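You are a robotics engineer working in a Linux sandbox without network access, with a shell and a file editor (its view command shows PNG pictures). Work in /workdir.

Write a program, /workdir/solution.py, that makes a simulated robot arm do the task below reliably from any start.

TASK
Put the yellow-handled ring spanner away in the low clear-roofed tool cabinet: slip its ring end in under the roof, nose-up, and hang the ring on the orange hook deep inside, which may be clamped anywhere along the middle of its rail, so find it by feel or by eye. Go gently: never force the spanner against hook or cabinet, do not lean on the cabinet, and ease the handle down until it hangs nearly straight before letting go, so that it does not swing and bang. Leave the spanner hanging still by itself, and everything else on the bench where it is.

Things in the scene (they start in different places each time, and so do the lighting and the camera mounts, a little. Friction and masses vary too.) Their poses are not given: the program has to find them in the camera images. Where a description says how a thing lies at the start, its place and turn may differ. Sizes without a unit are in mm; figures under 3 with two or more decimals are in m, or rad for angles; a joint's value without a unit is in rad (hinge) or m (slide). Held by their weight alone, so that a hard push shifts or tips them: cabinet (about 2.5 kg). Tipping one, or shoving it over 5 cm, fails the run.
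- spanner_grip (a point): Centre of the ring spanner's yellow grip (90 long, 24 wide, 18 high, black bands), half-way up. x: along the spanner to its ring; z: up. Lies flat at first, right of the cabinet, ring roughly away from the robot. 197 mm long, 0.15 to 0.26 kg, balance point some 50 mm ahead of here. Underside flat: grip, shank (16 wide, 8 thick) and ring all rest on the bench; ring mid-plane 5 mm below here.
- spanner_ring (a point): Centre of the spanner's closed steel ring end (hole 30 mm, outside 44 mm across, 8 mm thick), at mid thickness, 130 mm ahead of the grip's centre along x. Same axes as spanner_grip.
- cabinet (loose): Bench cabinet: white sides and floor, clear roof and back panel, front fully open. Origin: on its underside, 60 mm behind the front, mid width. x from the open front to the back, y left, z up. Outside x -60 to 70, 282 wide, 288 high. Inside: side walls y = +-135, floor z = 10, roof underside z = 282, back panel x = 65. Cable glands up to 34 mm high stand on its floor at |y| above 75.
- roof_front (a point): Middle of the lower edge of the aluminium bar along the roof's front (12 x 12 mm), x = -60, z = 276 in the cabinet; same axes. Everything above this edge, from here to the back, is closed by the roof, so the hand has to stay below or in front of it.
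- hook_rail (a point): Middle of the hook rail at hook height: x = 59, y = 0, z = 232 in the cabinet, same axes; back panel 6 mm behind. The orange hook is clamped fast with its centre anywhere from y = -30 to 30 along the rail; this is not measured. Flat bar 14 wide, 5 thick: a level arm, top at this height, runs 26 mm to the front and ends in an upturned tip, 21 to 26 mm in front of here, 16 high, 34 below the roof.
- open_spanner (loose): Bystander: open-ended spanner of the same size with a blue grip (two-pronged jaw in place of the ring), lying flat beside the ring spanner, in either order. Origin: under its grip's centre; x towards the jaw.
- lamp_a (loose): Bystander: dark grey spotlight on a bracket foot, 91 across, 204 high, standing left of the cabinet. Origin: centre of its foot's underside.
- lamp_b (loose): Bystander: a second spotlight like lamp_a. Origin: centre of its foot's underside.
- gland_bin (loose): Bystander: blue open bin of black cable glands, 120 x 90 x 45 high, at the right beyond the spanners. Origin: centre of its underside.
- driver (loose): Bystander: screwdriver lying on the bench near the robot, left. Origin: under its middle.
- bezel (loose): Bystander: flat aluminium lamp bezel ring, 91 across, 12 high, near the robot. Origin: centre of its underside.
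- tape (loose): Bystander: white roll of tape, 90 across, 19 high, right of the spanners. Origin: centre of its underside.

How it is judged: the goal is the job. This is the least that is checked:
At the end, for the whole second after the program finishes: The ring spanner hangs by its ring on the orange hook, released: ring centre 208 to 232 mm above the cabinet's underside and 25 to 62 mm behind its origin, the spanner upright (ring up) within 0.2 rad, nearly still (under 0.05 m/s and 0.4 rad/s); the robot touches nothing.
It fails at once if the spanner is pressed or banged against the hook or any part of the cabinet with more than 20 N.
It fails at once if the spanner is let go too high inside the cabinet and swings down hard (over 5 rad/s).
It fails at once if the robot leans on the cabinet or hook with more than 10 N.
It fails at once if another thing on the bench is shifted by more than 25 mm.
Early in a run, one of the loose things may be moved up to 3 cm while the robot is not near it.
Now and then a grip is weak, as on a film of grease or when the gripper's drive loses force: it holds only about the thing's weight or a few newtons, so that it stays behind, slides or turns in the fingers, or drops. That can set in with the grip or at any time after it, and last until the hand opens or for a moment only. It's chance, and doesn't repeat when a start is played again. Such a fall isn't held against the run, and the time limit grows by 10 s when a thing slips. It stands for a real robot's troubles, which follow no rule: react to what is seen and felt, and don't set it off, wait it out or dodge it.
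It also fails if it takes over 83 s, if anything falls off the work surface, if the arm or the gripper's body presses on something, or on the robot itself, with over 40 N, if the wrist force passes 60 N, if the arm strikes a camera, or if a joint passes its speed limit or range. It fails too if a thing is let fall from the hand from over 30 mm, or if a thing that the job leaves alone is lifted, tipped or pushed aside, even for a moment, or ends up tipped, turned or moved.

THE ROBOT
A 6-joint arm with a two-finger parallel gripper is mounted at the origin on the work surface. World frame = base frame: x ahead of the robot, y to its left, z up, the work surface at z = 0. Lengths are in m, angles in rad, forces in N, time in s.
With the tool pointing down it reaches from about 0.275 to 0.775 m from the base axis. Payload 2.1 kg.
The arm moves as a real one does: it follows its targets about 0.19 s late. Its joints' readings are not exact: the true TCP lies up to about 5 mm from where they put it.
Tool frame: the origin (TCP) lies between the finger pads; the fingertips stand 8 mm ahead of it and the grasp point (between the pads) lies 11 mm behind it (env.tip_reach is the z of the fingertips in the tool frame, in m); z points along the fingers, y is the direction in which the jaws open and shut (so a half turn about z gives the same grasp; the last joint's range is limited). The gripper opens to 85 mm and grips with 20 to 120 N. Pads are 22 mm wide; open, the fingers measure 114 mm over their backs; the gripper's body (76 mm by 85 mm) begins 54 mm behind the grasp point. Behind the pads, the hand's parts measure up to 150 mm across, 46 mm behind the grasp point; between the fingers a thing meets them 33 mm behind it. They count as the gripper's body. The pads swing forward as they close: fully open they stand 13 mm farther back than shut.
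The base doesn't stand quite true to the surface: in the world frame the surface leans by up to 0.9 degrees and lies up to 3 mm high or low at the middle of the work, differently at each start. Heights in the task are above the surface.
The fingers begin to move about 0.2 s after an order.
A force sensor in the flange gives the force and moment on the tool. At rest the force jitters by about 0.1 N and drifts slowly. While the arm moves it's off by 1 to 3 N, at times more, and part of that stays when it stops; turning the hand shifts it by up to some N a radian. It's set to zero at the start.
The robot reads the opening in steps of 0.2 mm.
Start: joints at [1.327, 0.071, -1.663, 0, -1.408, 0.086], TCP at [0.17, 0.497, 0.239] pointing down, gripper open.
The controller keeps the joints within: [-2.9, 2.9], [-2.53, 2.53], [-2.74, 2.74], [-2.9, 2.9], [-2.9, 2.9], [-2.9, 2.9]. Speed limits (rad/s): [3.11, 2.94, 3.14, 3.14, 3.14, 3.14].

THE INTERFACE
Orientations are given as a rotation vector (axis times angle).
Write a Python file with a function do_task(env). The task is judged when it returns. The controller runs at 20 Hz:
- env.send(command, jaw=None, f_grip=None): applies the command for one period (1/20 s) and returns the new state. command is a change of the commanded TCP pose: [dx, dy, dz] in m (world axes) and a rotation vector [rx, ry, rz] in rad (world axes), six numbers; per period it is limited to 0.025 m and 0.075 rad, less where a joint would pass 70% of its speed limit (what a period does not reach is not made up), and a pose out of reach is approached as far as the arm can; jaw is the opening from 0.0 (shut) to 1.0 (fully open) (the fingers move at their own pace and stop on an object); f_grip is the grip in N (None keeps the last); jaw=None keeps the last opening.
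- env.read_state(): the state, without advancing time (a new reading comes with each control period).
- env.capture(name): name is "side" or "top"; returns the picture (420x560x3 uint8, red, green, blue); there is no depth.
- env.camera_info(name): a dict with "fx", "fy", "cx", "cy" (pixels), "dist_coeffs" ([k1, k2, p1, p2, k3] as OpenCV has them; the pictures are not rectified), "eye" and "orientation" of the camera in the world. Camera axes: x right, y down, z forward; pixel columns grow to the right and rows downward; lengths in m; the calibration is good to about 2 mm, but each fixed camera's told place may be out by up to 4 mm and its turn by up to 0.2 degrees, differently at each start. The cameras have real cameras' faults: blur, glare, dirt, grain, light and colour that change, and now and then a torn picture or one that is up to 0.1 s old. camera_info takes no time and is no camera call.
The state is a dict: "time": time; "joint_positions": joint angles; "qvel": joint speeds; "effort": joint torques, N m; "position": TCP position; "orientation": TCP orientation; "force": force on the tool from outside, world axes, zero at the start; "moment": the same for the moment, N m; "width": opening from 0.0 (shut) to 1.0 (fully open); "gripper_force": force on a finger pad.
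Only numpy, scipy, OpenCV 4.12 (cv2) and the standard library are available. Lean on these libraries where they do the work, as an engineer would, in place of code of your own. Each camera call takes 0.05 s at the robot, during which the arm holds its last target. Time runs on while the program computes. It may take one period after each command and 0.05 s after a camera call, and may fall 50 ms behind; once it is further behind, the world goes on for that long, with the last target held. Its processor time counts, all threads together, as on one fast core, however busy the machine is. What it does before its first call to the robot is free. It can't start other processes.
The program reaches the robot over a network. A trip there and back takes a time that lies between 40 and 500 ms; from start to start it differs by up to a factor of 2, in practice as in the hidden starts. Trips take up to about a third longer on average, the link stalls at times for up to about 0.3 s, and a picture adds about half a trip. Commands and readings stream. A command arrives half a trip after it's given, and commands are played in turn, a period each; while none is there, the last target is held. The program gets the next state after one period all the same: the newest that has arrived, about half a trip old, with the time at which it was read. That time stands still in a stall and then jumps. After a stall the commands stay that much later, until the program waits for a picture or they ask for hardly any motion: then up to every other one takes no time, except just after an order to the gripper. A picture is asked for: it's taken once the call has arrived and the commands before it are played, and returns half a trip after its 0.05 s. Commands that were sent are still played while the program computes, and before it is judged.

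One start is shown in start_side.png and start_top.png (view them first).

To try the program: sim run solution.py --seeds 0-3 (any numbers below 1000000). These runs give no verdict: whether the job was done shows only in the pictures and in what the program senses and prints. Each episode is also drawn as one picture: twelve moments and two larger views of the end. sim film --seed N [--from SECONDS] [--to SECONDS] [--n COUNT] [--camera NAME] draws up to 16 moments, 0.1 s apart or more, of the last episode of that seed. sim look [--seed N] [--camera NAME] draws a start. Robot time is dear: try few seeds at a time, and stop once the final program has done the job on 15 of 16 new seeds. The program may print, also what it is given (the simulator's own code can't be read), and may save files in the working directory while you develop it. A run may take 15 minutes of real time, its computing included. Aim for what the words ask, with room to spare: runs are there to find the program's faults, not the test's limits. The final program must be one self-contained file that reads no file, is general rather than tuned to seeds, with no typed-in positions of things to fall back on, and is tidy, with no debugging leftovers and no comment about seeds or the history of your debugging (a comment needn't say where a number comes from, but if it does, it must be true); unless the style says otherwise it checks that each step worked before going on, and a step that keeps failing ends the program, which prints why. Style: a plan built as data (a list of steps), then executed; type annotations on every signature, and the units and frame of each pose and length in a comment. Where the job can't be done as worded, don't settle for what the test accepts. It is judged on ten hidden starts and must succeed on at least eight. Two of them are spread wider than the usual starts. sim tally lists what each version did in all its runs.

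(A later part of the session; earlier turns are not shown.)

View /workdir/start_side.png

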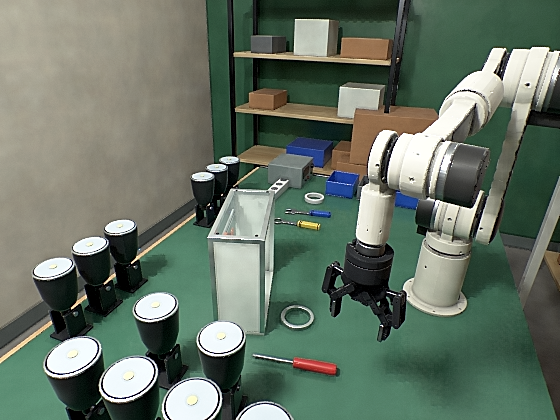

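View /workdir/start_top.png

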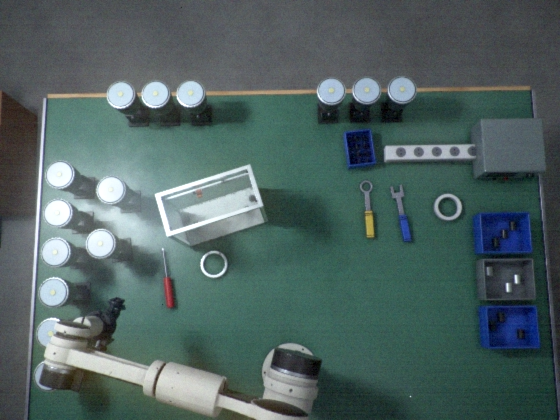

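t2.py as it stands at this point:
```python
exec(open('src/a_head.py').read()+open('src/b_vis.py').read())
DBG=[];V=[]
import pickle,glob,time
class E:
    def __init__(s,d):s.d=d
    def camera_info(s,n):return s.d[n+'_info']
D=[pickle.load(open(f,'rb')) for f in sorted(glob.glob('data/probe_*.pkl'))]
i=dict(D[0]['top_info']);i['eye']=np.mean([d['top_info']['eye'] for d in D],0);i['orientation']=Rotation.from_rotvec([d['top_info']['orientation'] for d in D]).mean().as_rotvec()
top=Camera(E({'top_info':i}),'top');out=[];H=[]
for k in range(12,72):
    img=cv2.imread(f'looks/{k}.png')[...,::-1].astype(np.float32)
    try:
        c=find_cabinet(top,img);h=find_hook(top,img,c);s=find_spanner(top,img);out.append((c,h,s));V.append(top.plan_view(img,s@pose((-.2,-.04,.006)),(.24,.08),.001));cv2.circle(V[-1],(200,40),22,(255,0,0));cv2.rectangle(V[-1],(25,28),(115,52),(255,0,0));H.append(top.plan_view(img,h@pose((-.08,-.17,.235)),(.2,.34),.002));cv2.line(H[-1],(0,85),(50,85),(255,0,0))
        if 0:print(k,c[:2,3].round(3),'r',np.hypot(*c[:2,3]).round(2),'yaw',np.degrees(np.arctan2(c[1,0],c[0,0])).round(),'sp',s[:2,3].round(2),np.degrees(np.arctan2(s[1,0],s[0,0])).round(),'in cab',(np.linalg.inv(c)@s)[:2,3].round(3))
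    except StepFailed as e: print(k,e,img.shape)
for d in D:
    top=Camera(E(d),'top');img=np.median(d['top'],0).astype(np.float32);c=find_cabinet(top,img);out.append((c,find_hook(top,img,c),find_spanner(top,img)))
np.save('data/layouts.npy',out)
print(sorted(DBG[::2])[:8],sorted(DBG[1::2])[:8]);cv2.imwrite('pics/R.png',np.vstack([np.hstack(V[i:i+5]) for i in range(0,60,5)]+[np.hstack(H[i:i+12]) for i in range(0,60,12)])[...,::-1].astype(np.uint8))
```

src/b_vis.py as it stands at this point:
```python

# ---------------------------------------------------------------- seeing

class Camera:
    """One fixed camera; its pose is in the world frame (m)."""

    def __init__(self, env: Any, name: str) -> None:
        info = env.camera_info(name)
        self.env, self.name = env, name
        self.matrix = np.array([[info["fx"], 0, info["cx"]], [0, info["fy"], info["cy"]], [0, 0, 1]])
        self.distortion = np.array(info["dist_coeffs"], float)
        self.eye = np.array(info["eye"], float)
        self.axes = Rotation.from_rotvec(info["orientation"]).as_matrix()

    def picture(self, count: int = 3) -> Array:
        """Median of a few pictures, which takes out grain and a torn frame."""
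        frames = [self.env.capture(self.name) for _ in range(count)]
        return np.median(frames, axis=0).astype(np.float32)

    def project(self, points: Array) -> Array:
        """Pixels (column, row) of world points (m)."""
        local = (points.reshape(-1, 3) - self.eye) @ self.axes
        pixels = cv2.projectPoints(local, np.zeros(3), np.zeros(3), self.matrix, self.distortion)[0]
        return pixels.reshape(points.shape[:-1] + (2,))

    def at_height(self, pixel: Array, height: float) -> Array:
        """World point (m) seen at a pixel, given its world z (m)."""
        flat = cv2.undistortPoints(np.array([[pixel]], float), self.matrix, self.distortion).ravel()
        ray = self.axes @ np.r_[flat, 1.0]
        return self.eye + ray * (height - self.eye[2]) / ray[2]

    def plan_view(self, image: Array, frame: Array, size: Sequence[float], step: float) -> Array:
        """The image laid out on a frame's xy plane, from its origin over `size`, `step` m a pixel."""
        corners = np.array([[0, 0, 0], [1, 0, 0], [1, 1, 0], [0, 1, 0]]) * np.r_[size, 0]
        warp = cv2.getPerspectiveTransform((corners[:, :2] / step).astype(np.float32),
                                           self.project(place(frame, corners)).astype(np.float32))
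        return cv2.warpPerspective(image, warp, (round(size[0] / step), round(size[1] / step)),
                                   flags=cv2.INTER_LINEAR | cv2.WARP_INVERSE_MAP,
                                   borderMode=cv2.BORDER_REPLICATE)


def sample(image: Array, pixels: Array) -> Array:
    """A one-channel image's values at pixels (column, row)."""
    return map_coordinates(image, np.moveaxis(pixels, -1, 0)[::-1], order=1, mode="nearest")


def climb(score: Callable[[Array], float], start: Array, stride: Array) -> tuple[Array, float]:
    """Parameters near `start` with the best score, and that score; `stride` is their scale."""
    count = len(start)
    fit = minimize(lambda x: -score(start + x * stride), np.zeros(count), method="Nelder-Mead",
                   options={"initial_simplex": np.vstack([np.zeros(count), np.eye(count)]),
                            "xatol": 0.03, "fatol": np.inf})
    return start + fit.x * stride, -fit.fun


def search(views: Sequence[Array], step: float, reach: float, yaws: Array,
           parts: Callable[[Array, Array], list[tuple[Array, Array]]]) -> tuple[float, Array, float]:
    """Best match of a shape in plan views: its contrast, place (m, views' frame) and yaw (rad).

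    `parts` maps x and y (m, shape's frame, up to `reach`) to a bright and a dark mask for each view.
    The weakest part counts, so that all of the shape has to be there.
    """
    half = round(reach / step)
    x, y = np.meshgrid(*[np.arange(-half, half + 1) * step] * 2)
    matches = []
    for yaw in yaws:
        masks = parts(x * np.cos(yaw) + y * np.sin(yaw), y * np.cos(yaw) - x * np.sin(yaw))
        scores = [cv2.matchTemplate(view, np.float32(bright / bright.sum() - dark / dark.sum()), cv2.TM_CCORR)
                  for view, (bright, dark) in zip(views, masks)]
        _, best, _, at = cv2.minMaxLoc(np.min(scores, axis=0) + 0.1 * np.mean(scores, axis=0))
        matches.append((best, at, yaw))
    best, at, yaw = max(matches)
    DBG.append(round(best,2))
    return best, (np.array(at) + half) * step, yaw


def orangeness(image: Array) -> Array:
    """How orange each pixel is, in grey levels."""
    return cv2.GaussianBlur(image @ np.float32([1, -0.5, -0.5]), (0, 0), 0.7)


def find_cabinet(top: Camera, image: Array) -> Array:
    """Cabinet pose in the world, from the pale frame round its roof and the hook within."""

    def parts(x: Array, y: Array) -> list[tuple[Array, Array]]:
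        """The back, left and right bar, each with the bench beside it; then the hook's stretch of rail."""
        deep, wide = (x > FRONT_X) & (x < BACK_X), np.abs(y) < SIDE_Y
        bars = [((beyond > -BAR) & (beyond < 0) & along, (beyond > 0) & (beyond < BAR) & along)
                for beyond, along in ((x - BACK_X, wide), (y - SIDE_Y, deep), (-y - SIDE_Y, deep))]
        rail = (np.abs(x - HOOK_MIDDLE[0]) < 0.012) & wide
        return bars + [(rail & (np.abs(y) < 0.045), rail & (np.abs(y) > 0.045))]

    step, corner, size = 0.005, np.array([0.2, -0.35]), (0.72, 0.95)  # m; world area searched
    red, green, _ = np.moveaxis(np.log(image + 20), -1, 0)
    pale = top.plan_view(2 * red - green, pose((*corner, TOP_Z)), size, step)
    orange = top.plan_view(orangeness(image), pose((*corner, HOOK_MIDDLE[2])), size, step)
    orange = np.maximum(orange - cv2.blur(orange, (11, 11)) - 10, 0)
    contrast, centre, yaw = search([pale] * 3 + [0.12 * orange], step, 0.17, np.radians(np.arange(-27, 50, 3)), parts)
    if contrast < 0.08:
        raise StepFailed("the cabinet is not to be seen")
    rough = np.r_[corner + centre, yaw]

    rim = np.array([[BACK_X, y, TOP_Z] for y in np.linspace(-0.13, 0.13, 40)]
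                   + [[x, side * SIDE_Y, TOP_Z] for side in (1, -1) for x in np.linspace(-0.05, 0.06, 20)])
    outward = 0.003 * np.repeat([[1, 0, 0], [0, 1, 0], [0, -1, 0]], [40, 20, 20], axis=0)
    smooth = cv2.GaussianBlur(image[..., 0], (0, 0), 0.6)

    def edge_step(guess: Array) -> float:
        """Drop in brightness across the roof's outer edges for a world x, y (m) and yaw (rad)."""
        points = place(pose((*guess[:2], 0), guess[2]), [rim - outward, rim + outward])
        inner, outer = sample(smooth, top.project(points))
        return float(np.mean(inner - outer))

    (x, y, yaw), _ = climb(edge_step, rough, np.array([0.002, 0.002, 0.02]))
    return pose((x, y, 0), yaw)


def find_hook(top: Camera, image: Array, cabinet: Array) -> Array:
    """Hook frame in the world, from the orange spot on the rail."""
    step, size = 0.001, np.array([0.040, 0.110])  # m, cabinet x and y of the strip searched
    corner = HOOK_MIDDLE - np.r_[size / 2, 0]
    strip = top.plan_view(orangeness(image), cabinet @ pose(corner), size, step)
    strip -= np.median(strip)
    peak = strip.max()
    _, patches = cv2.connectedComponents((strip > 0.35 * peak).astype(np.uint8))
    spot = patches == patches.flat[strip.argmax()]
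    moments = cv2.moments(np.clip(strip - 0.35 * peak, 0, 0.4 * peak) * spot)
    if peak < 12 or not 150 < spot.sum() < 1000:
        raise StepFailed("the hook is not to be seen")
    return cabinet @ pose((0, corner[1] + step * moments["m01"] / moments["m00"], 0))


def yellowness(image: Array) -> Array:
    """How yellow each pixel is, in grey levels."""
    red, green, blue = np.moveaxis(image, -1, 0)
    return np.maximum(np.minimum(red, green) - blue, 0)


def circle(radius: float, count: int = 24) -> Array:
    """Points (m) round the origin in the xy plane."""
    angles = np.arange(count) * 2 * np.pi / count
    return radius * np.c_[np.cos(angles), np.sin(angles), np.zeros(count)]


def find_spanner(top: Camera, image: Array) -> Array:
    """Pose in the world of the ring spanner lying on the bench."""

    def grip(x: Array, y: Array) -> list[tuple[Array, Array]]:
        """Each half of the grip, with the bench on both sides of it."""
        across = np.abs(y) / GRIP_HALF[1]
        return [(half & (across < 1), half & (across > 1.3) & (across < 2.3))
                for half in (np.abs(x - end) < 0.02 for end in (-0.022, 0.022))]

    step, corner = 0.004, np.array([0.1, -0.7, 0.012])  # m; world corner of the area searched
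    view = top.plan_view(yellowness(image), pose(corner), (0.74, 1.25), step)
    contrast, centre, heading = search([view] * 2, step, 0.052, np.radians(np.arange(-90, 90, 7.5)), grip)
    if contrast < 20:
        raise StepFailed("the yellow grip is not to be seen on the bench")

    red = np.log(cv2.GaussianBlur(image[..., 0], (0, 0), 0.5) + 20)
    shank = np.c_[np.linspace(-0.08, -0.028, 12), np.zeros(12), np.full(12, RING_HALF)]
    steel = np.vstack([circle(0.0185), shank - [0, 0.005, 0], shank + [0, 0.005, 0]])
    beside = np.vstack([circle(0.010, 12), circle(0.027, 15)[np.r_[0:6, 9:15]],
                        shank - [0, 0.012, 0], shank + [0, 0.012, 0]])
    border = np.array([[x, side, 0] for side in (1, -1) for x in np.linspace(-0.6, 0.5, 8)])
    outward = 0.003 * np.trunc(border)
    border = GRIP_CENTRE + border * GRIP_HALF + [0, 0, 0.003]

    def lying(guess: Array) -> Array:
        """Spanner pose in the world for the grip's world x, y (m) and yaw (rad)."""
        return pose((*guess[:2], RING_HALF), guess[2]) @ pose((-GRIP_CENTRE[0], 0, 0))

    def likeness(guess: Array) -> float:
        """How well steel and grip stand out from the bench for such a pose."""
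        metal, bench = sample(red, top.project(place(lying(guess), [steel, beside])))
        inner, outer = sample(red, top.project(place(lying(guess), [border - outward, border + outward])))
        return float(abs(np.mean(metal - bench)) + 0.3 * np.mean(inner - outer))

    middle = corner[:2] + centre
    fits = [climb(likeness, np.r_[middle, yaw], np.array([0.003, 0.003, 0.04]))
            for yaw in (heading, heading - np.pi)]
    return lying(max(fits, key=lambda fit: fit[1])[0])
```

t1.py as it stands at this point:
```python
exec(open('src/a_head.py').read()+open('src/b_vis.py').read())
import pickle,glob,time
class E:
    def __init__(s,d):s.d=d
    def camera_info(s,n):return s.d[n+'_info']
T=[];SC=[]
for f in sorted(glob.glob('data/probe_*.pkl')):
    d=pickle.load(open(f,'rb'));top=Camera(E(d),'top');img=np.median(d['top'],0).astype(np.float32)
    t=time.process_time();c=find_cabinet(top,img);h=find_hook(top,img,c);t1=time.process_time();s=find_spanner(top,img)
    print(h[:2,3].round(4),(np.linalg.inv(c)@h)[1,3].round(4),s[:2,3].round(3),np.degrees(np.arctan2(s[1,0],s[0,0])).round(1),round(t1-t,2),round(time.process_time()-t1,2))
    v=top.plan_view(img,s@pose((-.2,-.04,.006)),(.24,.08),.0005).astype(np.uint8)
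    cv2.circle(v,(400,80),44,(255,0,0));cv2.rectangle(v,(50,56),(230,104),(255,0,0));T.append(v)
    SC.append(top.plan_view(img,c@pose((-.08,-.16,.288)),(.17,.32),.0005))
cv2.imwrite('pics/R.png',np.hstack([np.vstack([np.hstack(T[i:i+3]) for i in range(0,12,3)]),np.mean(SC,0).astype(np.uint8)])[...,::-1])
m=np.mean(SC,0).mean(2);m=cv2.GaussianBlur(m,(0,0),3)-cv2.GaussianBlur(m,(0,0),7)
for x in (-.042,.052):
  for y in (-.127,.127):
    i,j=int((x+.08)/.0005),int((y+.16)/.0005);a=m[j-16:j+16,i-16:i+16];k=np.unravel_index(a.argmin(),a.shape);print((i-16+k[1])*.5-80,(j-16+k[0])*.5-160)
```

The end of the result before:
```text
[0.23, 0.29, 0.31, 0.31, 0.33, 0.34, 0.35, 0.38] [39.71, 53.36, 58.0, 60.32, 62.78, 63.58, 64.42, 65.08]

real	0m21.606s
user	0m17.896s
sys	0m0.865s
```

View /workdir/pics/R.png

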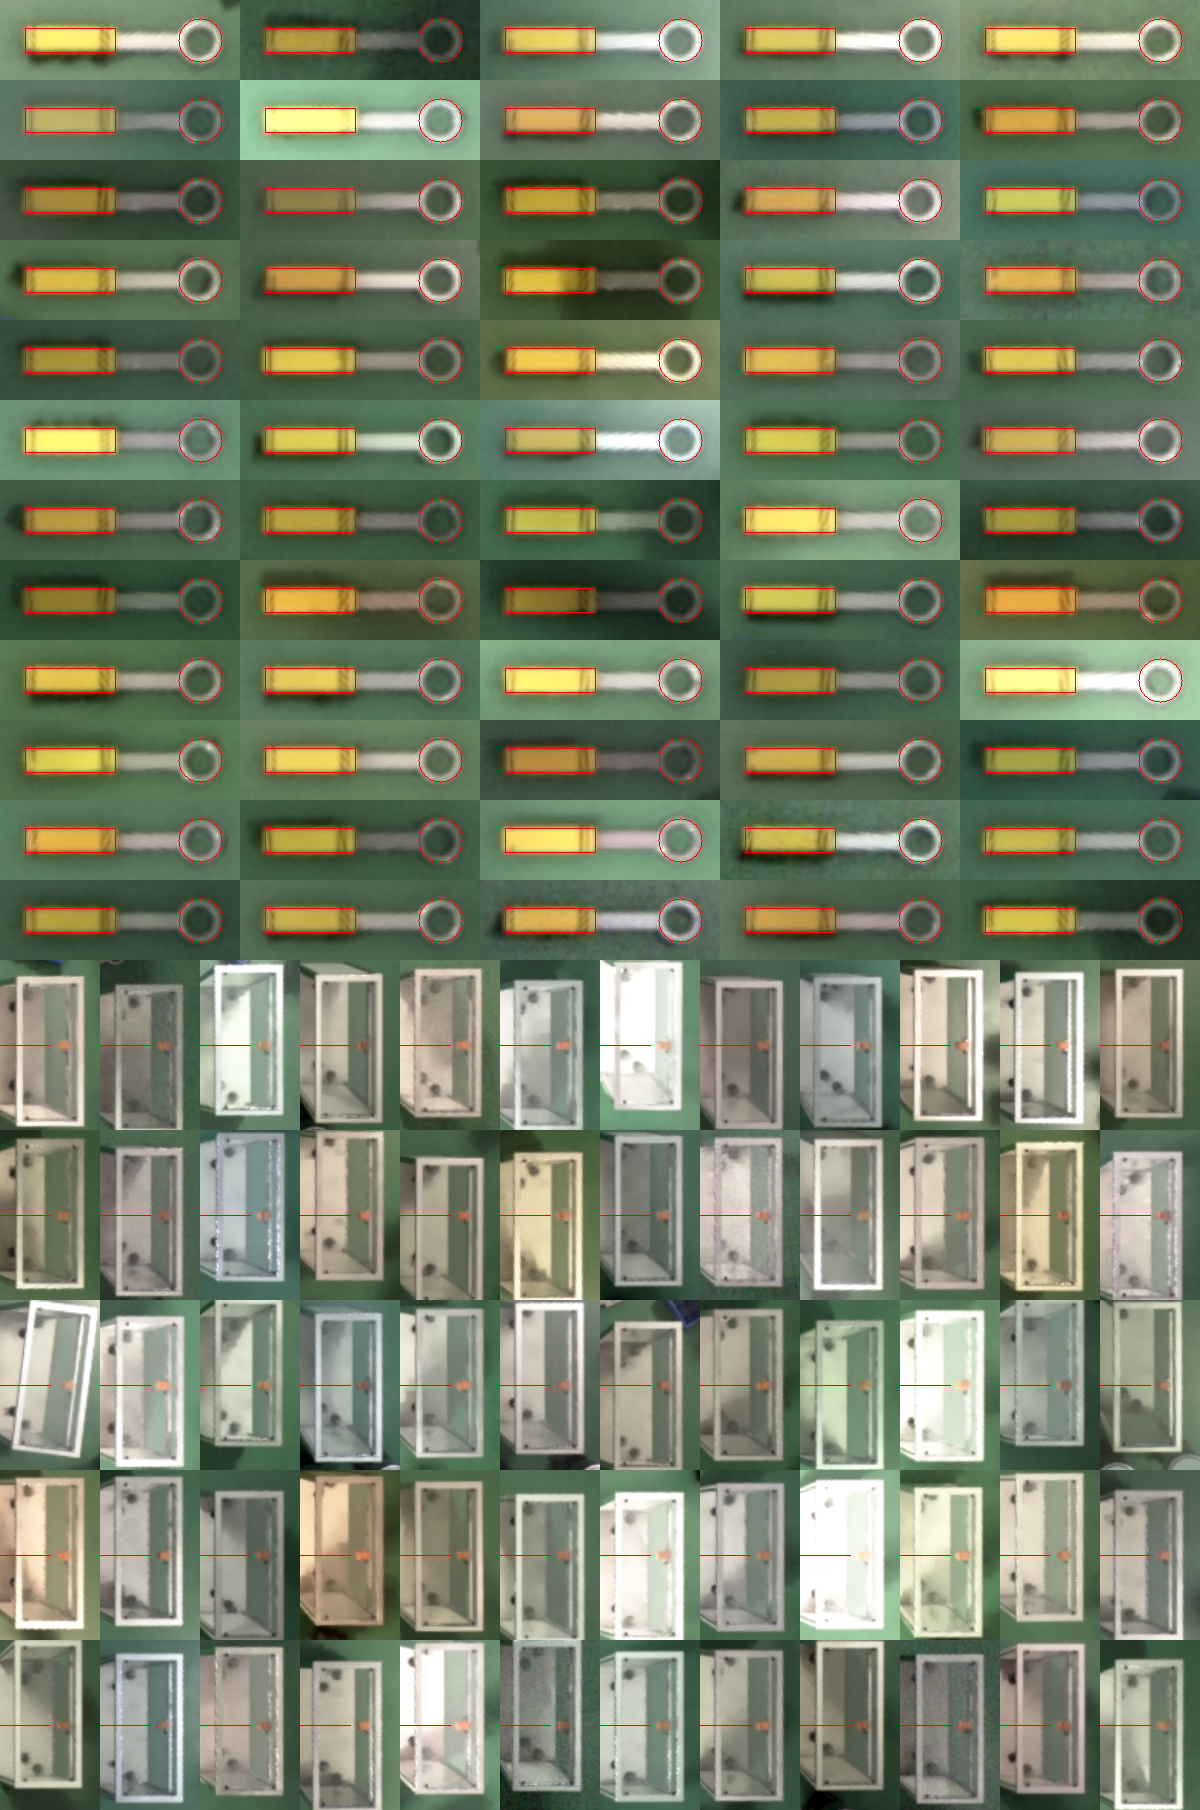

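```bash
cd /workdir; python3 - <<'E'
s=open('src/b_vis.py').read()
s=s.replace("np.min(scores, axis=0) + 0.1 * np.mean(scores, axis=0))","np.prod(np.maximum(scores, 0), axis=0) ** (1 / len(scores)))").replace("The weakest part counts, so that","The parts' geometric mean counts, so that")
open('src/b_vis.py','w').write(s)
E
python3 t2.py; python3 - <<'E'
import numpy as np
L=np.load('/workdir/data/layouts.npy');print(np.degrees(np.arctan2(L[:,0,1,0],L[:,0,0,0])).round())
E
sed -i '/DBG/d' src/b_vis.py
cat > src/c_arm.py <<'E'

# ---------------------------------------------------------------- moving

class Arm:
    """Streams joint paths to the robot as changes of the tool pose, and keeps its readings."""

    def __init__(self, env: Any) -> None:
        self.env = env
        self.states = [env.read_state()]
        self.joints = np.array(self.states[-1]["joint_positions"], float)  # rad, as commanded
        self.tool = forward(self.joints)  # world pose, as commanded

    def command(self, joints: Array, **gripper: float) -> None:
        """Command joint angles (rad) for one period."""
        tool = forward(joints)
        self.states.append(self.env.send(difference(self.tool, tool), **gripper))
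        self.joints, self.tool = joints, tool

    def wait(self, seconds: float) -> None:
        for _ in range(round(seconds / PERIOD)):
            self.command(self.joints)

    def mean(self, key: str, count: int = 4) -> Array:
        """Mean of a reading over the last few periods."""
        return np.mean([state[key] for state in self.states[-count:]], axis=0)

    def jaws(self, opening: float, force: float) -> None:
        """Order an opening (m) and a grip (N), without waiting for the fingers."""
        self.command(self.joints, jaw=opening / JAW_SPAN, f_grip=force)

    def settle(self) -> None:
        """Wait until the arm has come to rest."""
        self.wait(0.3)
        for _ in range(40):
            self.wait(PERIOD)
            recent = self.states[-4:]
            lag = np.linalg.norm(recent[-1]["position"] - self.tool[:3, 3])
            creep = np.linalg.norm(recent[-1]["position"] - recent[0]["position"])
            if lag < 0.001 and creep < 0.0004 and recent[-1]["time"] > recent[0]["time"] + 0.1:
                return

    def follow(self, knots: Sequence[Array], speed: float, turn: float = 1.0,
               stop: Callable[[], bool] = lambda: False) -> bool:
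        """Run from here through joint angles (rad); True if `stop` ended it early.

        The TCP stays under `speed` (m/s), the tool and each joint under `turn` (rad/s).
        """
        knots = np.vstack([self.joints, *knots])
        along = np.r_[0, np.cumsum(np.linalg.norm(np.diff(knots, axis=0), axis=1) + 1e-6)]
        spline = CubicSpline(along, knots, bc_type="natural")
        fine = np.linspace(0, along[-1], 100)
        tools = forward(spline(fine))
        shifts = np.linalg.norm(np.diff(tools[:, :3, 3], axis=0), axis=1)
        turns = Rotation.from_matrix(tools[1:, :3, :3] @ tools[:-1, :3, :3].transpose(0, 2, 1)).magnitude()
        swings = np.abs(np.diff(spline(fine), axis=0)).max(axis=1)
        clock = np.r_[0, np.cumsum(np.maximum.reduce([shifts / speed, turns / turn, swings / turn]))]
        ramp = np.hanning(3 + round(min(10, 60 * speed)))[1:-1]
        ticks = np.interp(np.arange(1 - len(ramp), clock[-1] / PERIOD + len(ramp) + 1) * PERIOD, clock, fine)
        for joints in spline(np.convolve(ticks, ramp / ramp.sum(), "valid")):
            self.command(joints)
            if stop():
                return True
        return False

    def line(self, goals: Sequence[Array], speed: float, turn: float = 1.0,
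             stop: Callable[[], bool] = lambda: False) -> bool:
        """Take the tool along straight lines through world poses; otherwise as `follow`."""
        knots, start = [self.joints], self.tool
        for goal in goals:
            change = difference(start, goal)
            count = 1 + int(np.linalg.norm(change[:3]) / 0.05 + np.linalg.norm(change[3:]) / 0.3)
            for share in np.arange(1, count + 1) / count:
                knots.append(inverse(moved(start, share * change), knots[-1]))
            start = goal
        return self.follow(knots[1:], speed, turn, stop)

E
cat > src/plan_tmp.py <<'E'
def plan_swing(hook, held, ring_path, pitches, start, flip):
    N=len(pitches)
    wy=np.ones(N);wy[[0,-1]]=2.5
    wr=np.ones(N)*.7;wr[-1]=5
    hi=np.linalg.inv(hook)
    def f(x):
        Q=x.reshape(N,6);S=hi@forward(Q)@held
        return np.r_[(S[:,:3,3]-ring_path).ravel()*200,(np.arctan2(S[:,2,0],S[:,0,0])-pitches)*10,S[:,1,2]*wy,S[:,1,0]*wr,np.diff(Q,axis=0).ravel()*.2,np.diff(Q,2,axis=0).ravel()*.5,20*(abs(Q)-JOINT_RANGE).clip(0).ravel()]
    Q=np.tile([np.arctan2(hook[1,3],hook[0,3]),-.2,-2.3,0,0,0],(N,1));Q[:,4]=np.linspace(-.7,.7,N)
    if flip: Q[:,3]=flip*np.linspace(.4,2.6,N);Q[:,5]=-Q[:,3];Q[:,4]=-.6
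    r=least_squares(f,Q.ravel(),method='lm',ftol=1e-3,max_nfev=2000)
    return r.cost,r.x.reshape(N,6)
E
cat > src/exp1.py <<'E'
import pickle,time
def do_task(env):
    np.set_printoptions(precision=3,suppress=True,linewidth=200)
    top,side=Camera(env,'top'),Camera(env,'side');arm=Arm(env);D={'top_info':env.camera_info('top'),'side_info':env.camera_info('side'),'shots':[],'marks':[]}
    def mark(n): s=arm.states[-1];D['marks'].append((n,len(arm.states)));print(n,round(s['time'],2),'err',difference(arm.tool,forward(arm.mean('joint_positions')))*1e3,'q',arm.joints,'dq',s['joint_positions']-arm.joints,'F',arm.mean('force'),'M',arm.mean('moment'),round(s['width']*85,1),round(s['gripper_force']))
    def shot(n,cams=(top,side)):
        arm.settle();mark(n);D['shots'].append((n,arm.tool.copy(),{c.name:[env.capture(c.name) for _ in range(2)] for c in cams}))
    try:
        img=top.picture(1);cab=find_cabinet(top,img)
        arm.jaws(.055,40)
        arm.follow([inverse(moved(arm.tool,np.array([-.02,-.06,.12])),arm.joints),np.array([.3,-.35,-1.78,0,-1.71,0])],.5,1.2)
        arm.follow([np.array([-.9,-.5,-1.95,0,-1.7,-.5])],.5,1.2)
        shot('empty')
        img=np.mean(D['shots'][-1][2]['top'],0).astype(np.float32);cab=find_cabinet(top,img);hook=find_hook(top,img,cab);sp=find_spanner(top,img);D.update(cab=cab,hook=hook,sp=sp)
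        a=np.radians(18);L=.145
        G=pose((-L,0,0),0,-a)@np.diag([1,-1,-1,1.]);G[:3,3]=np.array([-L,0,.002-RING_HALF+.011*np.sin(a)])-G[:3,2]*.0073
        held=np.linalg.inv(G);D['held']=held
        g=sp@G
        arm.line([moved(g,np.array([0,0,.12])),moved(g,np.array([0,0,.012]))],.25);arm.settle();mark('above')
        f0=arm.mean('force');n0=len(arm.states)
        hit=arm.line([moved(g,np.array([0,0,-.02]))],.01,stop=lambda:arm.mean('force',2)[2]-f0[2]>3);zc=arm.states[-2]['position'][2];zz=arm.tool[2,3]
        arm.line([moved(g,np.array([0,0,zc-g[2,3]+.0045+.002]))],.05);arm.settle();mark('touch')
        print(hit,zc-g[2,3],zz-g[2,3],[(round((s['position'][2]-g[2,3])*1e3,1),round(s['force'][2]-f0[2],1)) for s in arm.states[-26:]].__repr__().replace('np.float64',''))
        arm.jaws(0,100);arm.wait(1.2);mark('closed')
        arm.line([moved(arm.tool,np.array([0,0,.06]))],.1);shot('lift',())
        B=hook@pose((-.15,0,.25),0,np.radians(25))@G
        qB=inverse(B,np.array([.3,-.3,-2,0,-1.2,0]));qA=qB+[0,0,0,0,0,1.0]
        arm.follow([inverse(moved(arm.tool,np.array([-.04,0,.1])),arm.joints),qA],.35);shot('A')
        arm.follow([qB],.3);shot('B')
        arm.line([hook@pose((-.01,0,.243),0,np.radians(40))@G],.1);shot('C')
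        h2=hook@pose((-.06,0,0))
        N=9;path=np.c_[np.linspace(.035,.048,N),np.zeros(N),np.linspace(.232,.226,N)]
        P=[plan_swing(h2,held,path,np.radians(np.linspace(40,90,N)),None,m) for m in (0,1,-1)];print([p[0] for p in P]);Q=min(P,key=lambda p:p[0])[1];print(Q)
        arm.follow([Q[0]],.1);shot('D',(top,))
        arm.follow(Q[1:],.06,.7);shot('E')
        arm.follow(Q[-2::-1],.06,.7);shot('D2',(top,))
        arm.line([B],.1);shot('B2')
    finally:
        D['states']=arm.states
        pickle.dump(D,open('/workdir/data/e1_%d.pkl'%int(D['top_info']['eye'][0]*1e5),'wb'))
E
cat src/a_head.py src/b_vis.py src/c_arm.py src/plan_tmp.py src/exp1.py > exp1.py; sim run exp1.py --seeds 0-1
```

```text
[0.37, 0.41, 0.43, 0.44, 0.44, 0.45, 0.46, 0.47] [36.68, 51.73, 54.65, 55.87, 57.68, 58.59, 59.73, 59.82]
[ 3.  6. 17.  0.  8.  7.  0.  1. 11.  3. 14.  1.  9. 14. 13.  5.  0.  7.
 14.  8.  8.  4. 12. 20.  8. 15. 12.  7.  2. 17. 13. 17. 21. 17. 13.  4.
 13. 14. 20.  4.  1. 20. 12.  4. 17.  8.  4.  7. 19. 14.  7. 11.  8.  4.
 13.  6. 15. 15. 19. 13. -0. 19.  1. 12.  2.  5.  8.  5. 16.  3.  2.  1.]
seed 0: ran (44.61 s, 0.24 s of it while the program computed)
  peaks (forces smoothed over 0.04 s; joint_speed as a share of its limit): {'wrist_N': 45.8, 'joint_speed': 0.39}
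  printed:
    empty 4.54 err [ 0.515  0.4    0.417 -0.418 -0.419  1.62 ] q [-0.9  -0.5  -1.95  0.   -1.7  -0.5 ] dq [ 0.001 -0.001  0.     0.    -0.     0.   ] F [ 4.216 -5.623 -0.163] M [-0.208 -0.144 -0.065] 55.0 0
    above 9.26 err [ 0.237  0.212  0.678 -0.172 -1.333  0.115] q [-0.077  0.377 -1.801  0.01  -1.277  0.028] dq [ 0.    -0.002 -0.     0.    -0.     0.   ] F [ 3.212 -4.622 -1.046] M [-0.185 -0.322  0.005] 55.0 0
    touch 12.3 err [-0.111  0.217 -0.17   0.025 -0.487  0.102] q [-0.077  0.391 -1.802  0.01  -1.263  0.027] dq [ 0.    -0.001 -0.001  0.     0.001  0.   ] F [ 3.522 -4.442 -2.093] M [-0.192 -0.336 -0.006] 55.0 0
    True -0.0022919892176492714 -0.007247659710356076 [((-1.0), (-0.6)), ((-1.5), (-0.4)), ((-1.8), (-0.6)), ((-2.3), (4.9)), ((-2.6), (12.6)), ((-2.8), (18.7)), ((-2.8), (22.6)), ((-2.9), (26.8)), ((-3.0), (32.1)), ((-3.1), (35.7)), ((-3.2), (44.0)), ((-3.2), (46.3)), ((-3.2), (45.5)), ((-3.2), (40.6)), ((-2.9), (23.1)), ((-2.5), (8.2)), ((-1.8), (-1.0)), ((-0.6), (-0.5)), ((1.0), (-1.0)), ((2.2), (-1.1)), ((3.1), (-0.9)), ((3.5), (-0.7)), ((3.9), (-0.9)), ((4.0), (-1.0)), ((4.1), (-1.1)), ((4.2), (-1.1))]
    closed 13.57 err [ 0.153  0.152  0.831 -0.071 -0.703 -0.037] q [-0.077  0.391 -1.802  0.01  -1.263  0.027] dq [ 0.    -0.002 -0.     0.    -0.001  0.   ] F [ 3.644 -4.434 -3.607] M [-0.182 -0.444 -0.004] 21.2 98
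    lift 15.07 err [-0.087  0.269 -0.29   0.23  -0.276 -0.202] q [-0.077  0.295 -1.783  0.01  -1.377  0.029] dq [ 0.    -0.    -0.001  0.     0.     0.   ] F [ 3.492 -4.583 -4.448] M [-0.19  -0.363 -0.008] 21.2 98
    A 18.72 err [ 0.244 -0.05   0.676 -0.408 -0.655 -0.723] q [ 0.824 -0.489 -2.242 -0.093 -1.307  1.853] dq [ 0.     0.     0.001 -0.001 -0.001  0.001] F [ 2.178 -8.681 -1.727] M [-0.182  0.108 -0.119] 21.2 98
    B 21.88 err [-0.004  0.112  0.109  0.119 -0.322 -7.383] q [ 0.824 -0.489 -2.242 -0.093 -1.307  0.853] dq [ 0.001  0.     0.    -0.001 -0.     0.004] F [ 4.097 -3.714 -1.552] M [-0.113  0.102 -0.065] 21.2 98
    C 25.98 err [-0.152  0.334  0.747  0.353 -0.892  0.226] q [ 0.672 -0.213 -2.18  -0.307 -0.894  0.838] dq [ 0.001 -0.001  0.    -0.001 -0.     0.001] F [ 3.398 -3.658 -0.253] M [-0.093  0.385 -0.082] 21.2 98
    [np.float64(0.2860477919578698), np.float64(1.5244489962582313), np.float64(0.13519828387043992)]
    [[ 0.694 -0.241 -2.228 -0.317 -0.88   0.87 ]
     [ 0.728 -0.246 -2.306 -0.485 -0.769  1.05 ]
     [ 0.745 -0.236 -2.382 -0.699 -0.662  1.267]
     [ 0.739 -0.205 -2.449 -0.987 -0.574  1.541]
     [ 0.708 -0.15  -2.495 -1.347 -0.536  1.861]
     [ 0.672 -0.065 -2.508 -1.702 -0.573  2.177]
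     [ 0.646  0.046 -2.492 -1.972 -0.673  2.435]
     [ 0.638  0.177 -2.452 -2.128 -0.816  2.608]
     [ 0.65   0.306 -2.393 -2.172 -0.962  2.703]]
    D 28.82 err [ 0.13   0.145  0.398 -0.039 -0.768 -0.135] q [ 0.694 -0.241 -2.228 -0.317 -0.88   0.87 ] dq [ 0.001 -0.     0.    -0.001 -0.     0.001] F [ 4.039 -3.822 -0.571] M [-0.097  0.358 -0.092] 21.2 98
    E 33.68 err [ 0.089  0.248  0.758  0.449 -0.987  0.172] q [ 0.65   0.306 -2.393 -2.172 -0.962  2.703] dq [ 0.    -0.001 -0.     0.    -0.    -0.   ] F [ 1.085 -3.726  2.124] M [ 0.128  0.904 -0.123] 21.2 98
    D2 38.81 err [-0.102  0.145  0.186 -0.418 -1.61   0.248] q [ 0.694 -0.241 -2.228 -0.317 -0.88   0.87 ] dq [ 0.001 -0.001 -0.001 -0.002  0.     0.002] F [ 3.907 -3.796 -1.014] M [-0.1    0.379 -0.09 ] 21.2 98
    B2 41.97 err [ 0.305  0.054  0.092 -0.445 -0.843 -0.24 ] q [ 0.824 -0.489 -2.242 -0.093 -1.307  0.853] dq [ 0.     0.     0.    -0.001 -0.     0.001] F [ 4.194 -4.09  -2.012] M [-0.122  0.104 -0.061] 21.2 98
seed 1: ran (41.28 s, 0.33 s of it while the program computed)
  peaks (forces smoothed over 0.04 s; joint_speed as a share of its limit): {'wrist_N': 36.39, 'joint_speed': 0.39}
  printed:
    empty 4.54 err [ 0.449  0.367  0.419 -0.407 -0.481  1.376] q [-0.9  -0.5  -1.95  0.   -1.7  -0.5 ] dq [ 0.001 -0.001  0.     0.    -0.     0.   ] F [-4.499  1.143 -0.111] M [ 0.005  0.021 -0.029] 55.0 0
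    above 8.78 err [ 0.28   0.153  0.763 -0.393 -1.356  0.112] q [-0.473  0.549 -1.578 -0.1   -1.315 -0.279] dq [ 0.    -0.002 -0.001  0.     0.     0.   ] F [-3.484  0.236  0.761] M [-0.039 -0.181 -0.018] 55.0 0
    touch 11.9 err [-0.123  0.135 -0.129 -0.357 -0.334  0.171] q [-0.473  0.563 -1.579 -0.101 -1.3   -0.278] dq [ 0.    -0.001 -0.001 -0.     0.001  0.   ] F [-3.174  0.096 -0.023] M [-0.035 -0.173 -0.02 ] 55.0 0
    True -0.0035407873243768727 -0.008248134532036107 [((-1.7), (-0.4)), ((-2.5), (0.4)), ((-3.0), (0.0)), ((-3.4), (0.3)), ((-3.5), (0.3)), ((-4.0), (13.3)), ((-4.1), (16.3)), ((-4.2), (20.6)), ((-4.2), (23.5)), ((-4.3), (29.7)), ((-4.4), (32.9)), ((-4.4), (35.8)), ((-4.4), (35.8)), ((-4.4), (34.9)), ((-4.3), (23.4)), ((-3.9), (7.4)), ((-3.4), (-0.6)), ((-2.0), (-0.8)), ((-0.4), (0.0)), ((0.5), (-0.4)), ((1.7), (-0.6)), ((2.4), (-0.9)), ((2.7), (-0.6)), ((2.8), (-0.9)), ((2.9), (-0.9)), ((2.9), (-0.7))]
    closed 13.13 err [ 0.104  0.117  0.892  0.005 -0.77  -0.199] q [-0.473  0.563 -1.579 -0.101 -1.3   -0.278] dq [ 0.    -0.002 -0.     0.    -0.001 -0.   ] F [-3.349  0.108 -0.776] M [-0.054 -0.246 -0.015] 21.2 98
    lift 14.68 err [-0.146  0.204 -0.165  0.214 -0.195 -0.175] q [-0.473  0.479 -1.561 -0.099 -1.402 -0.288] dq [ 0.    -0.001 -0.001  0.     0.     0.   ] F [-3.465  0.4   -2.002] M [-0.025 -0.166 -0.018] 21.2 98
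    A 17.94 err [ 0.154 -0.227  0.587 -0.721 -0.482 -0.9  ] q [ 0.318 -0.743 -2.385  0.002 -1.377  0.987] dq [ 0.001 -0.     0.001 -0.001 -0.001  0.001] F [-5.169  1.785 -1.978] M [ 0.048  0.235 -0.054] 21.2 98
    B 20.99 err [ 0.015  0.383  0.385  0.815 -0.504 -4.634] q [ 0.318 -0.743 -2.385  0.002 -1.377 -0.013] dq [ 0.001 -0.001  0.    -0.    -0.     0.003] F [-3.026 -1.127 -2.135] M [-0.073  0.233 -0.014] 21.2 98
    C 24.64 err [-0.057  0.123  0.75   0.33  -1.061  0.027] q [ 0.321 -0.386 -2.283  0.005 -0.861 -0.013] dq [ 0.    -0.002 -0.    -0.    -0.     0.   ] F [-3.618 -0.798 -3.177] M [-0.158  0.468 -0.01 ] 21.2 98
    [np.float64(0.010554974927416713), np.float64(0.17186211746496108), np.float64(1.3393260195491705)]
    [[ 0.32  -0.428 -2.336  0.005 -0.85  -0.013]
     [ 0.32  -0.464 -2.418  0.007 -0.695 -0.015]
     [ 0.321 -0.479 -2.491  0.008 -0.527 -0.015]
     [ 0.322 -0.466 -2.553  0.007 -0.343 -0.012]
     [ 0.323 -0.417 -2.598  0.003 -0.14  -0.008]
     [ 0.324 -0.326 -2.621 -0.002  0.083 -0.003]
     [ 0.323 -0.195 -2.62  -0.007  0.322  0.002]
     [ 0.321 -0.035 -2.595 -0.011  0.566  0.005]
     [ 0.318  0.138 -2.548 -0.016  0.801  0.007]]
    D 26.96 err [ 0.164  0.456  0.439  0.534 -0.511  0.16 ] q [ 0.32  -0.428 -2.336  0.005 -0.85  -0.013] dq [ 0.001 -0.     0.     0.    -0.     0.001] F [-3.417 -0.944 -2.306] M [-0.153  0.462 -0.011] 21.2 98
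    E 31.18 err [ 0.125  0.155  0.768  0.399 -1.277  0.147] q [ 0.318  0.138 -2.548 -0.016  0.801  0.007] dq [ 0.    -0.001 -0.     0.     0.    -0.   ] F [-3.813 -0.797 -5.53 ] M [-0.307  0.924 -0.009] 21.2 98
    D2 35.56 err [ 0.154  0.083  0.265  0.98  -2.36  -0.163] q [ 0.32  -0.428 -2.336  0.005 -0.85  -0.013] dq [-0.    -0.002 -0.001  0.     0.001  0.   ] F [-3.167 -0.728 -2.951] M [-0.153  0.475 -0.011] 21.2 98
    B2 38.56 err [ 0.22   0.2    0.191  0.324 -0.539 -0.005] q [ 0.318 -0.743 -2.385  0.002 -1.377 -0.013] dq [0. 0. 0. 0. 0. 0.] F [-2.274 -0.618 -2.335] M [-0.081  0.244 -0.009] 21.2 98
seed 0 drawn, picture: /workdir/pics/film_15_0.png
seed 1 drawn, picture: /workdir/pics/film_15_1.png
2 run
```

View /workdir/pics/film_15_0.png

```bash
cd /workdir; cat > v3.py <<'E'
exec(open('src/a_head.py').read()+open('src/b_vis.py').read())
import pickle,glob,sys
class E:
    def __init__(s,d):s.d=d
    def camera_info(s,n):return s.d[n+'_info']
rows=[]
for f in sorted(glob.glob('data/e1_*.pkl')):
    d=pickle.load(open(f,'rb'))
    for cn in('top','side'):
        cam=Camera(E(d),cn);row=[]
        for n,tool,ims in d['shots']:
            if n in('A','B','C','E'):
                S=tool@d['held'];c=cam.project(place(S,[-.06,0,0])).astype(int);im=np.mean(ims[cn],0).astype(np.uint8)
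                v=cv2.resize(im[c[1]-45:c[1]+45,c[0]-45:c[0]+45],None,fx=5,fy=5,interpolation=cv2.INTER_CUBIC)
                for p in (cam.project(place(S,circle(.0185,8)))-c+45.5)*5: cv2.circle(v,tuple(p.astype(int)),1,(255,0,0),-1)
                row.append(v)
        rows.append(np.hstack(row))
cv2.imwrite('pics/R.png',np.vstack(rows)[...,::-1])
E
python3 v3.py
```

View /workdir/pics/R.png

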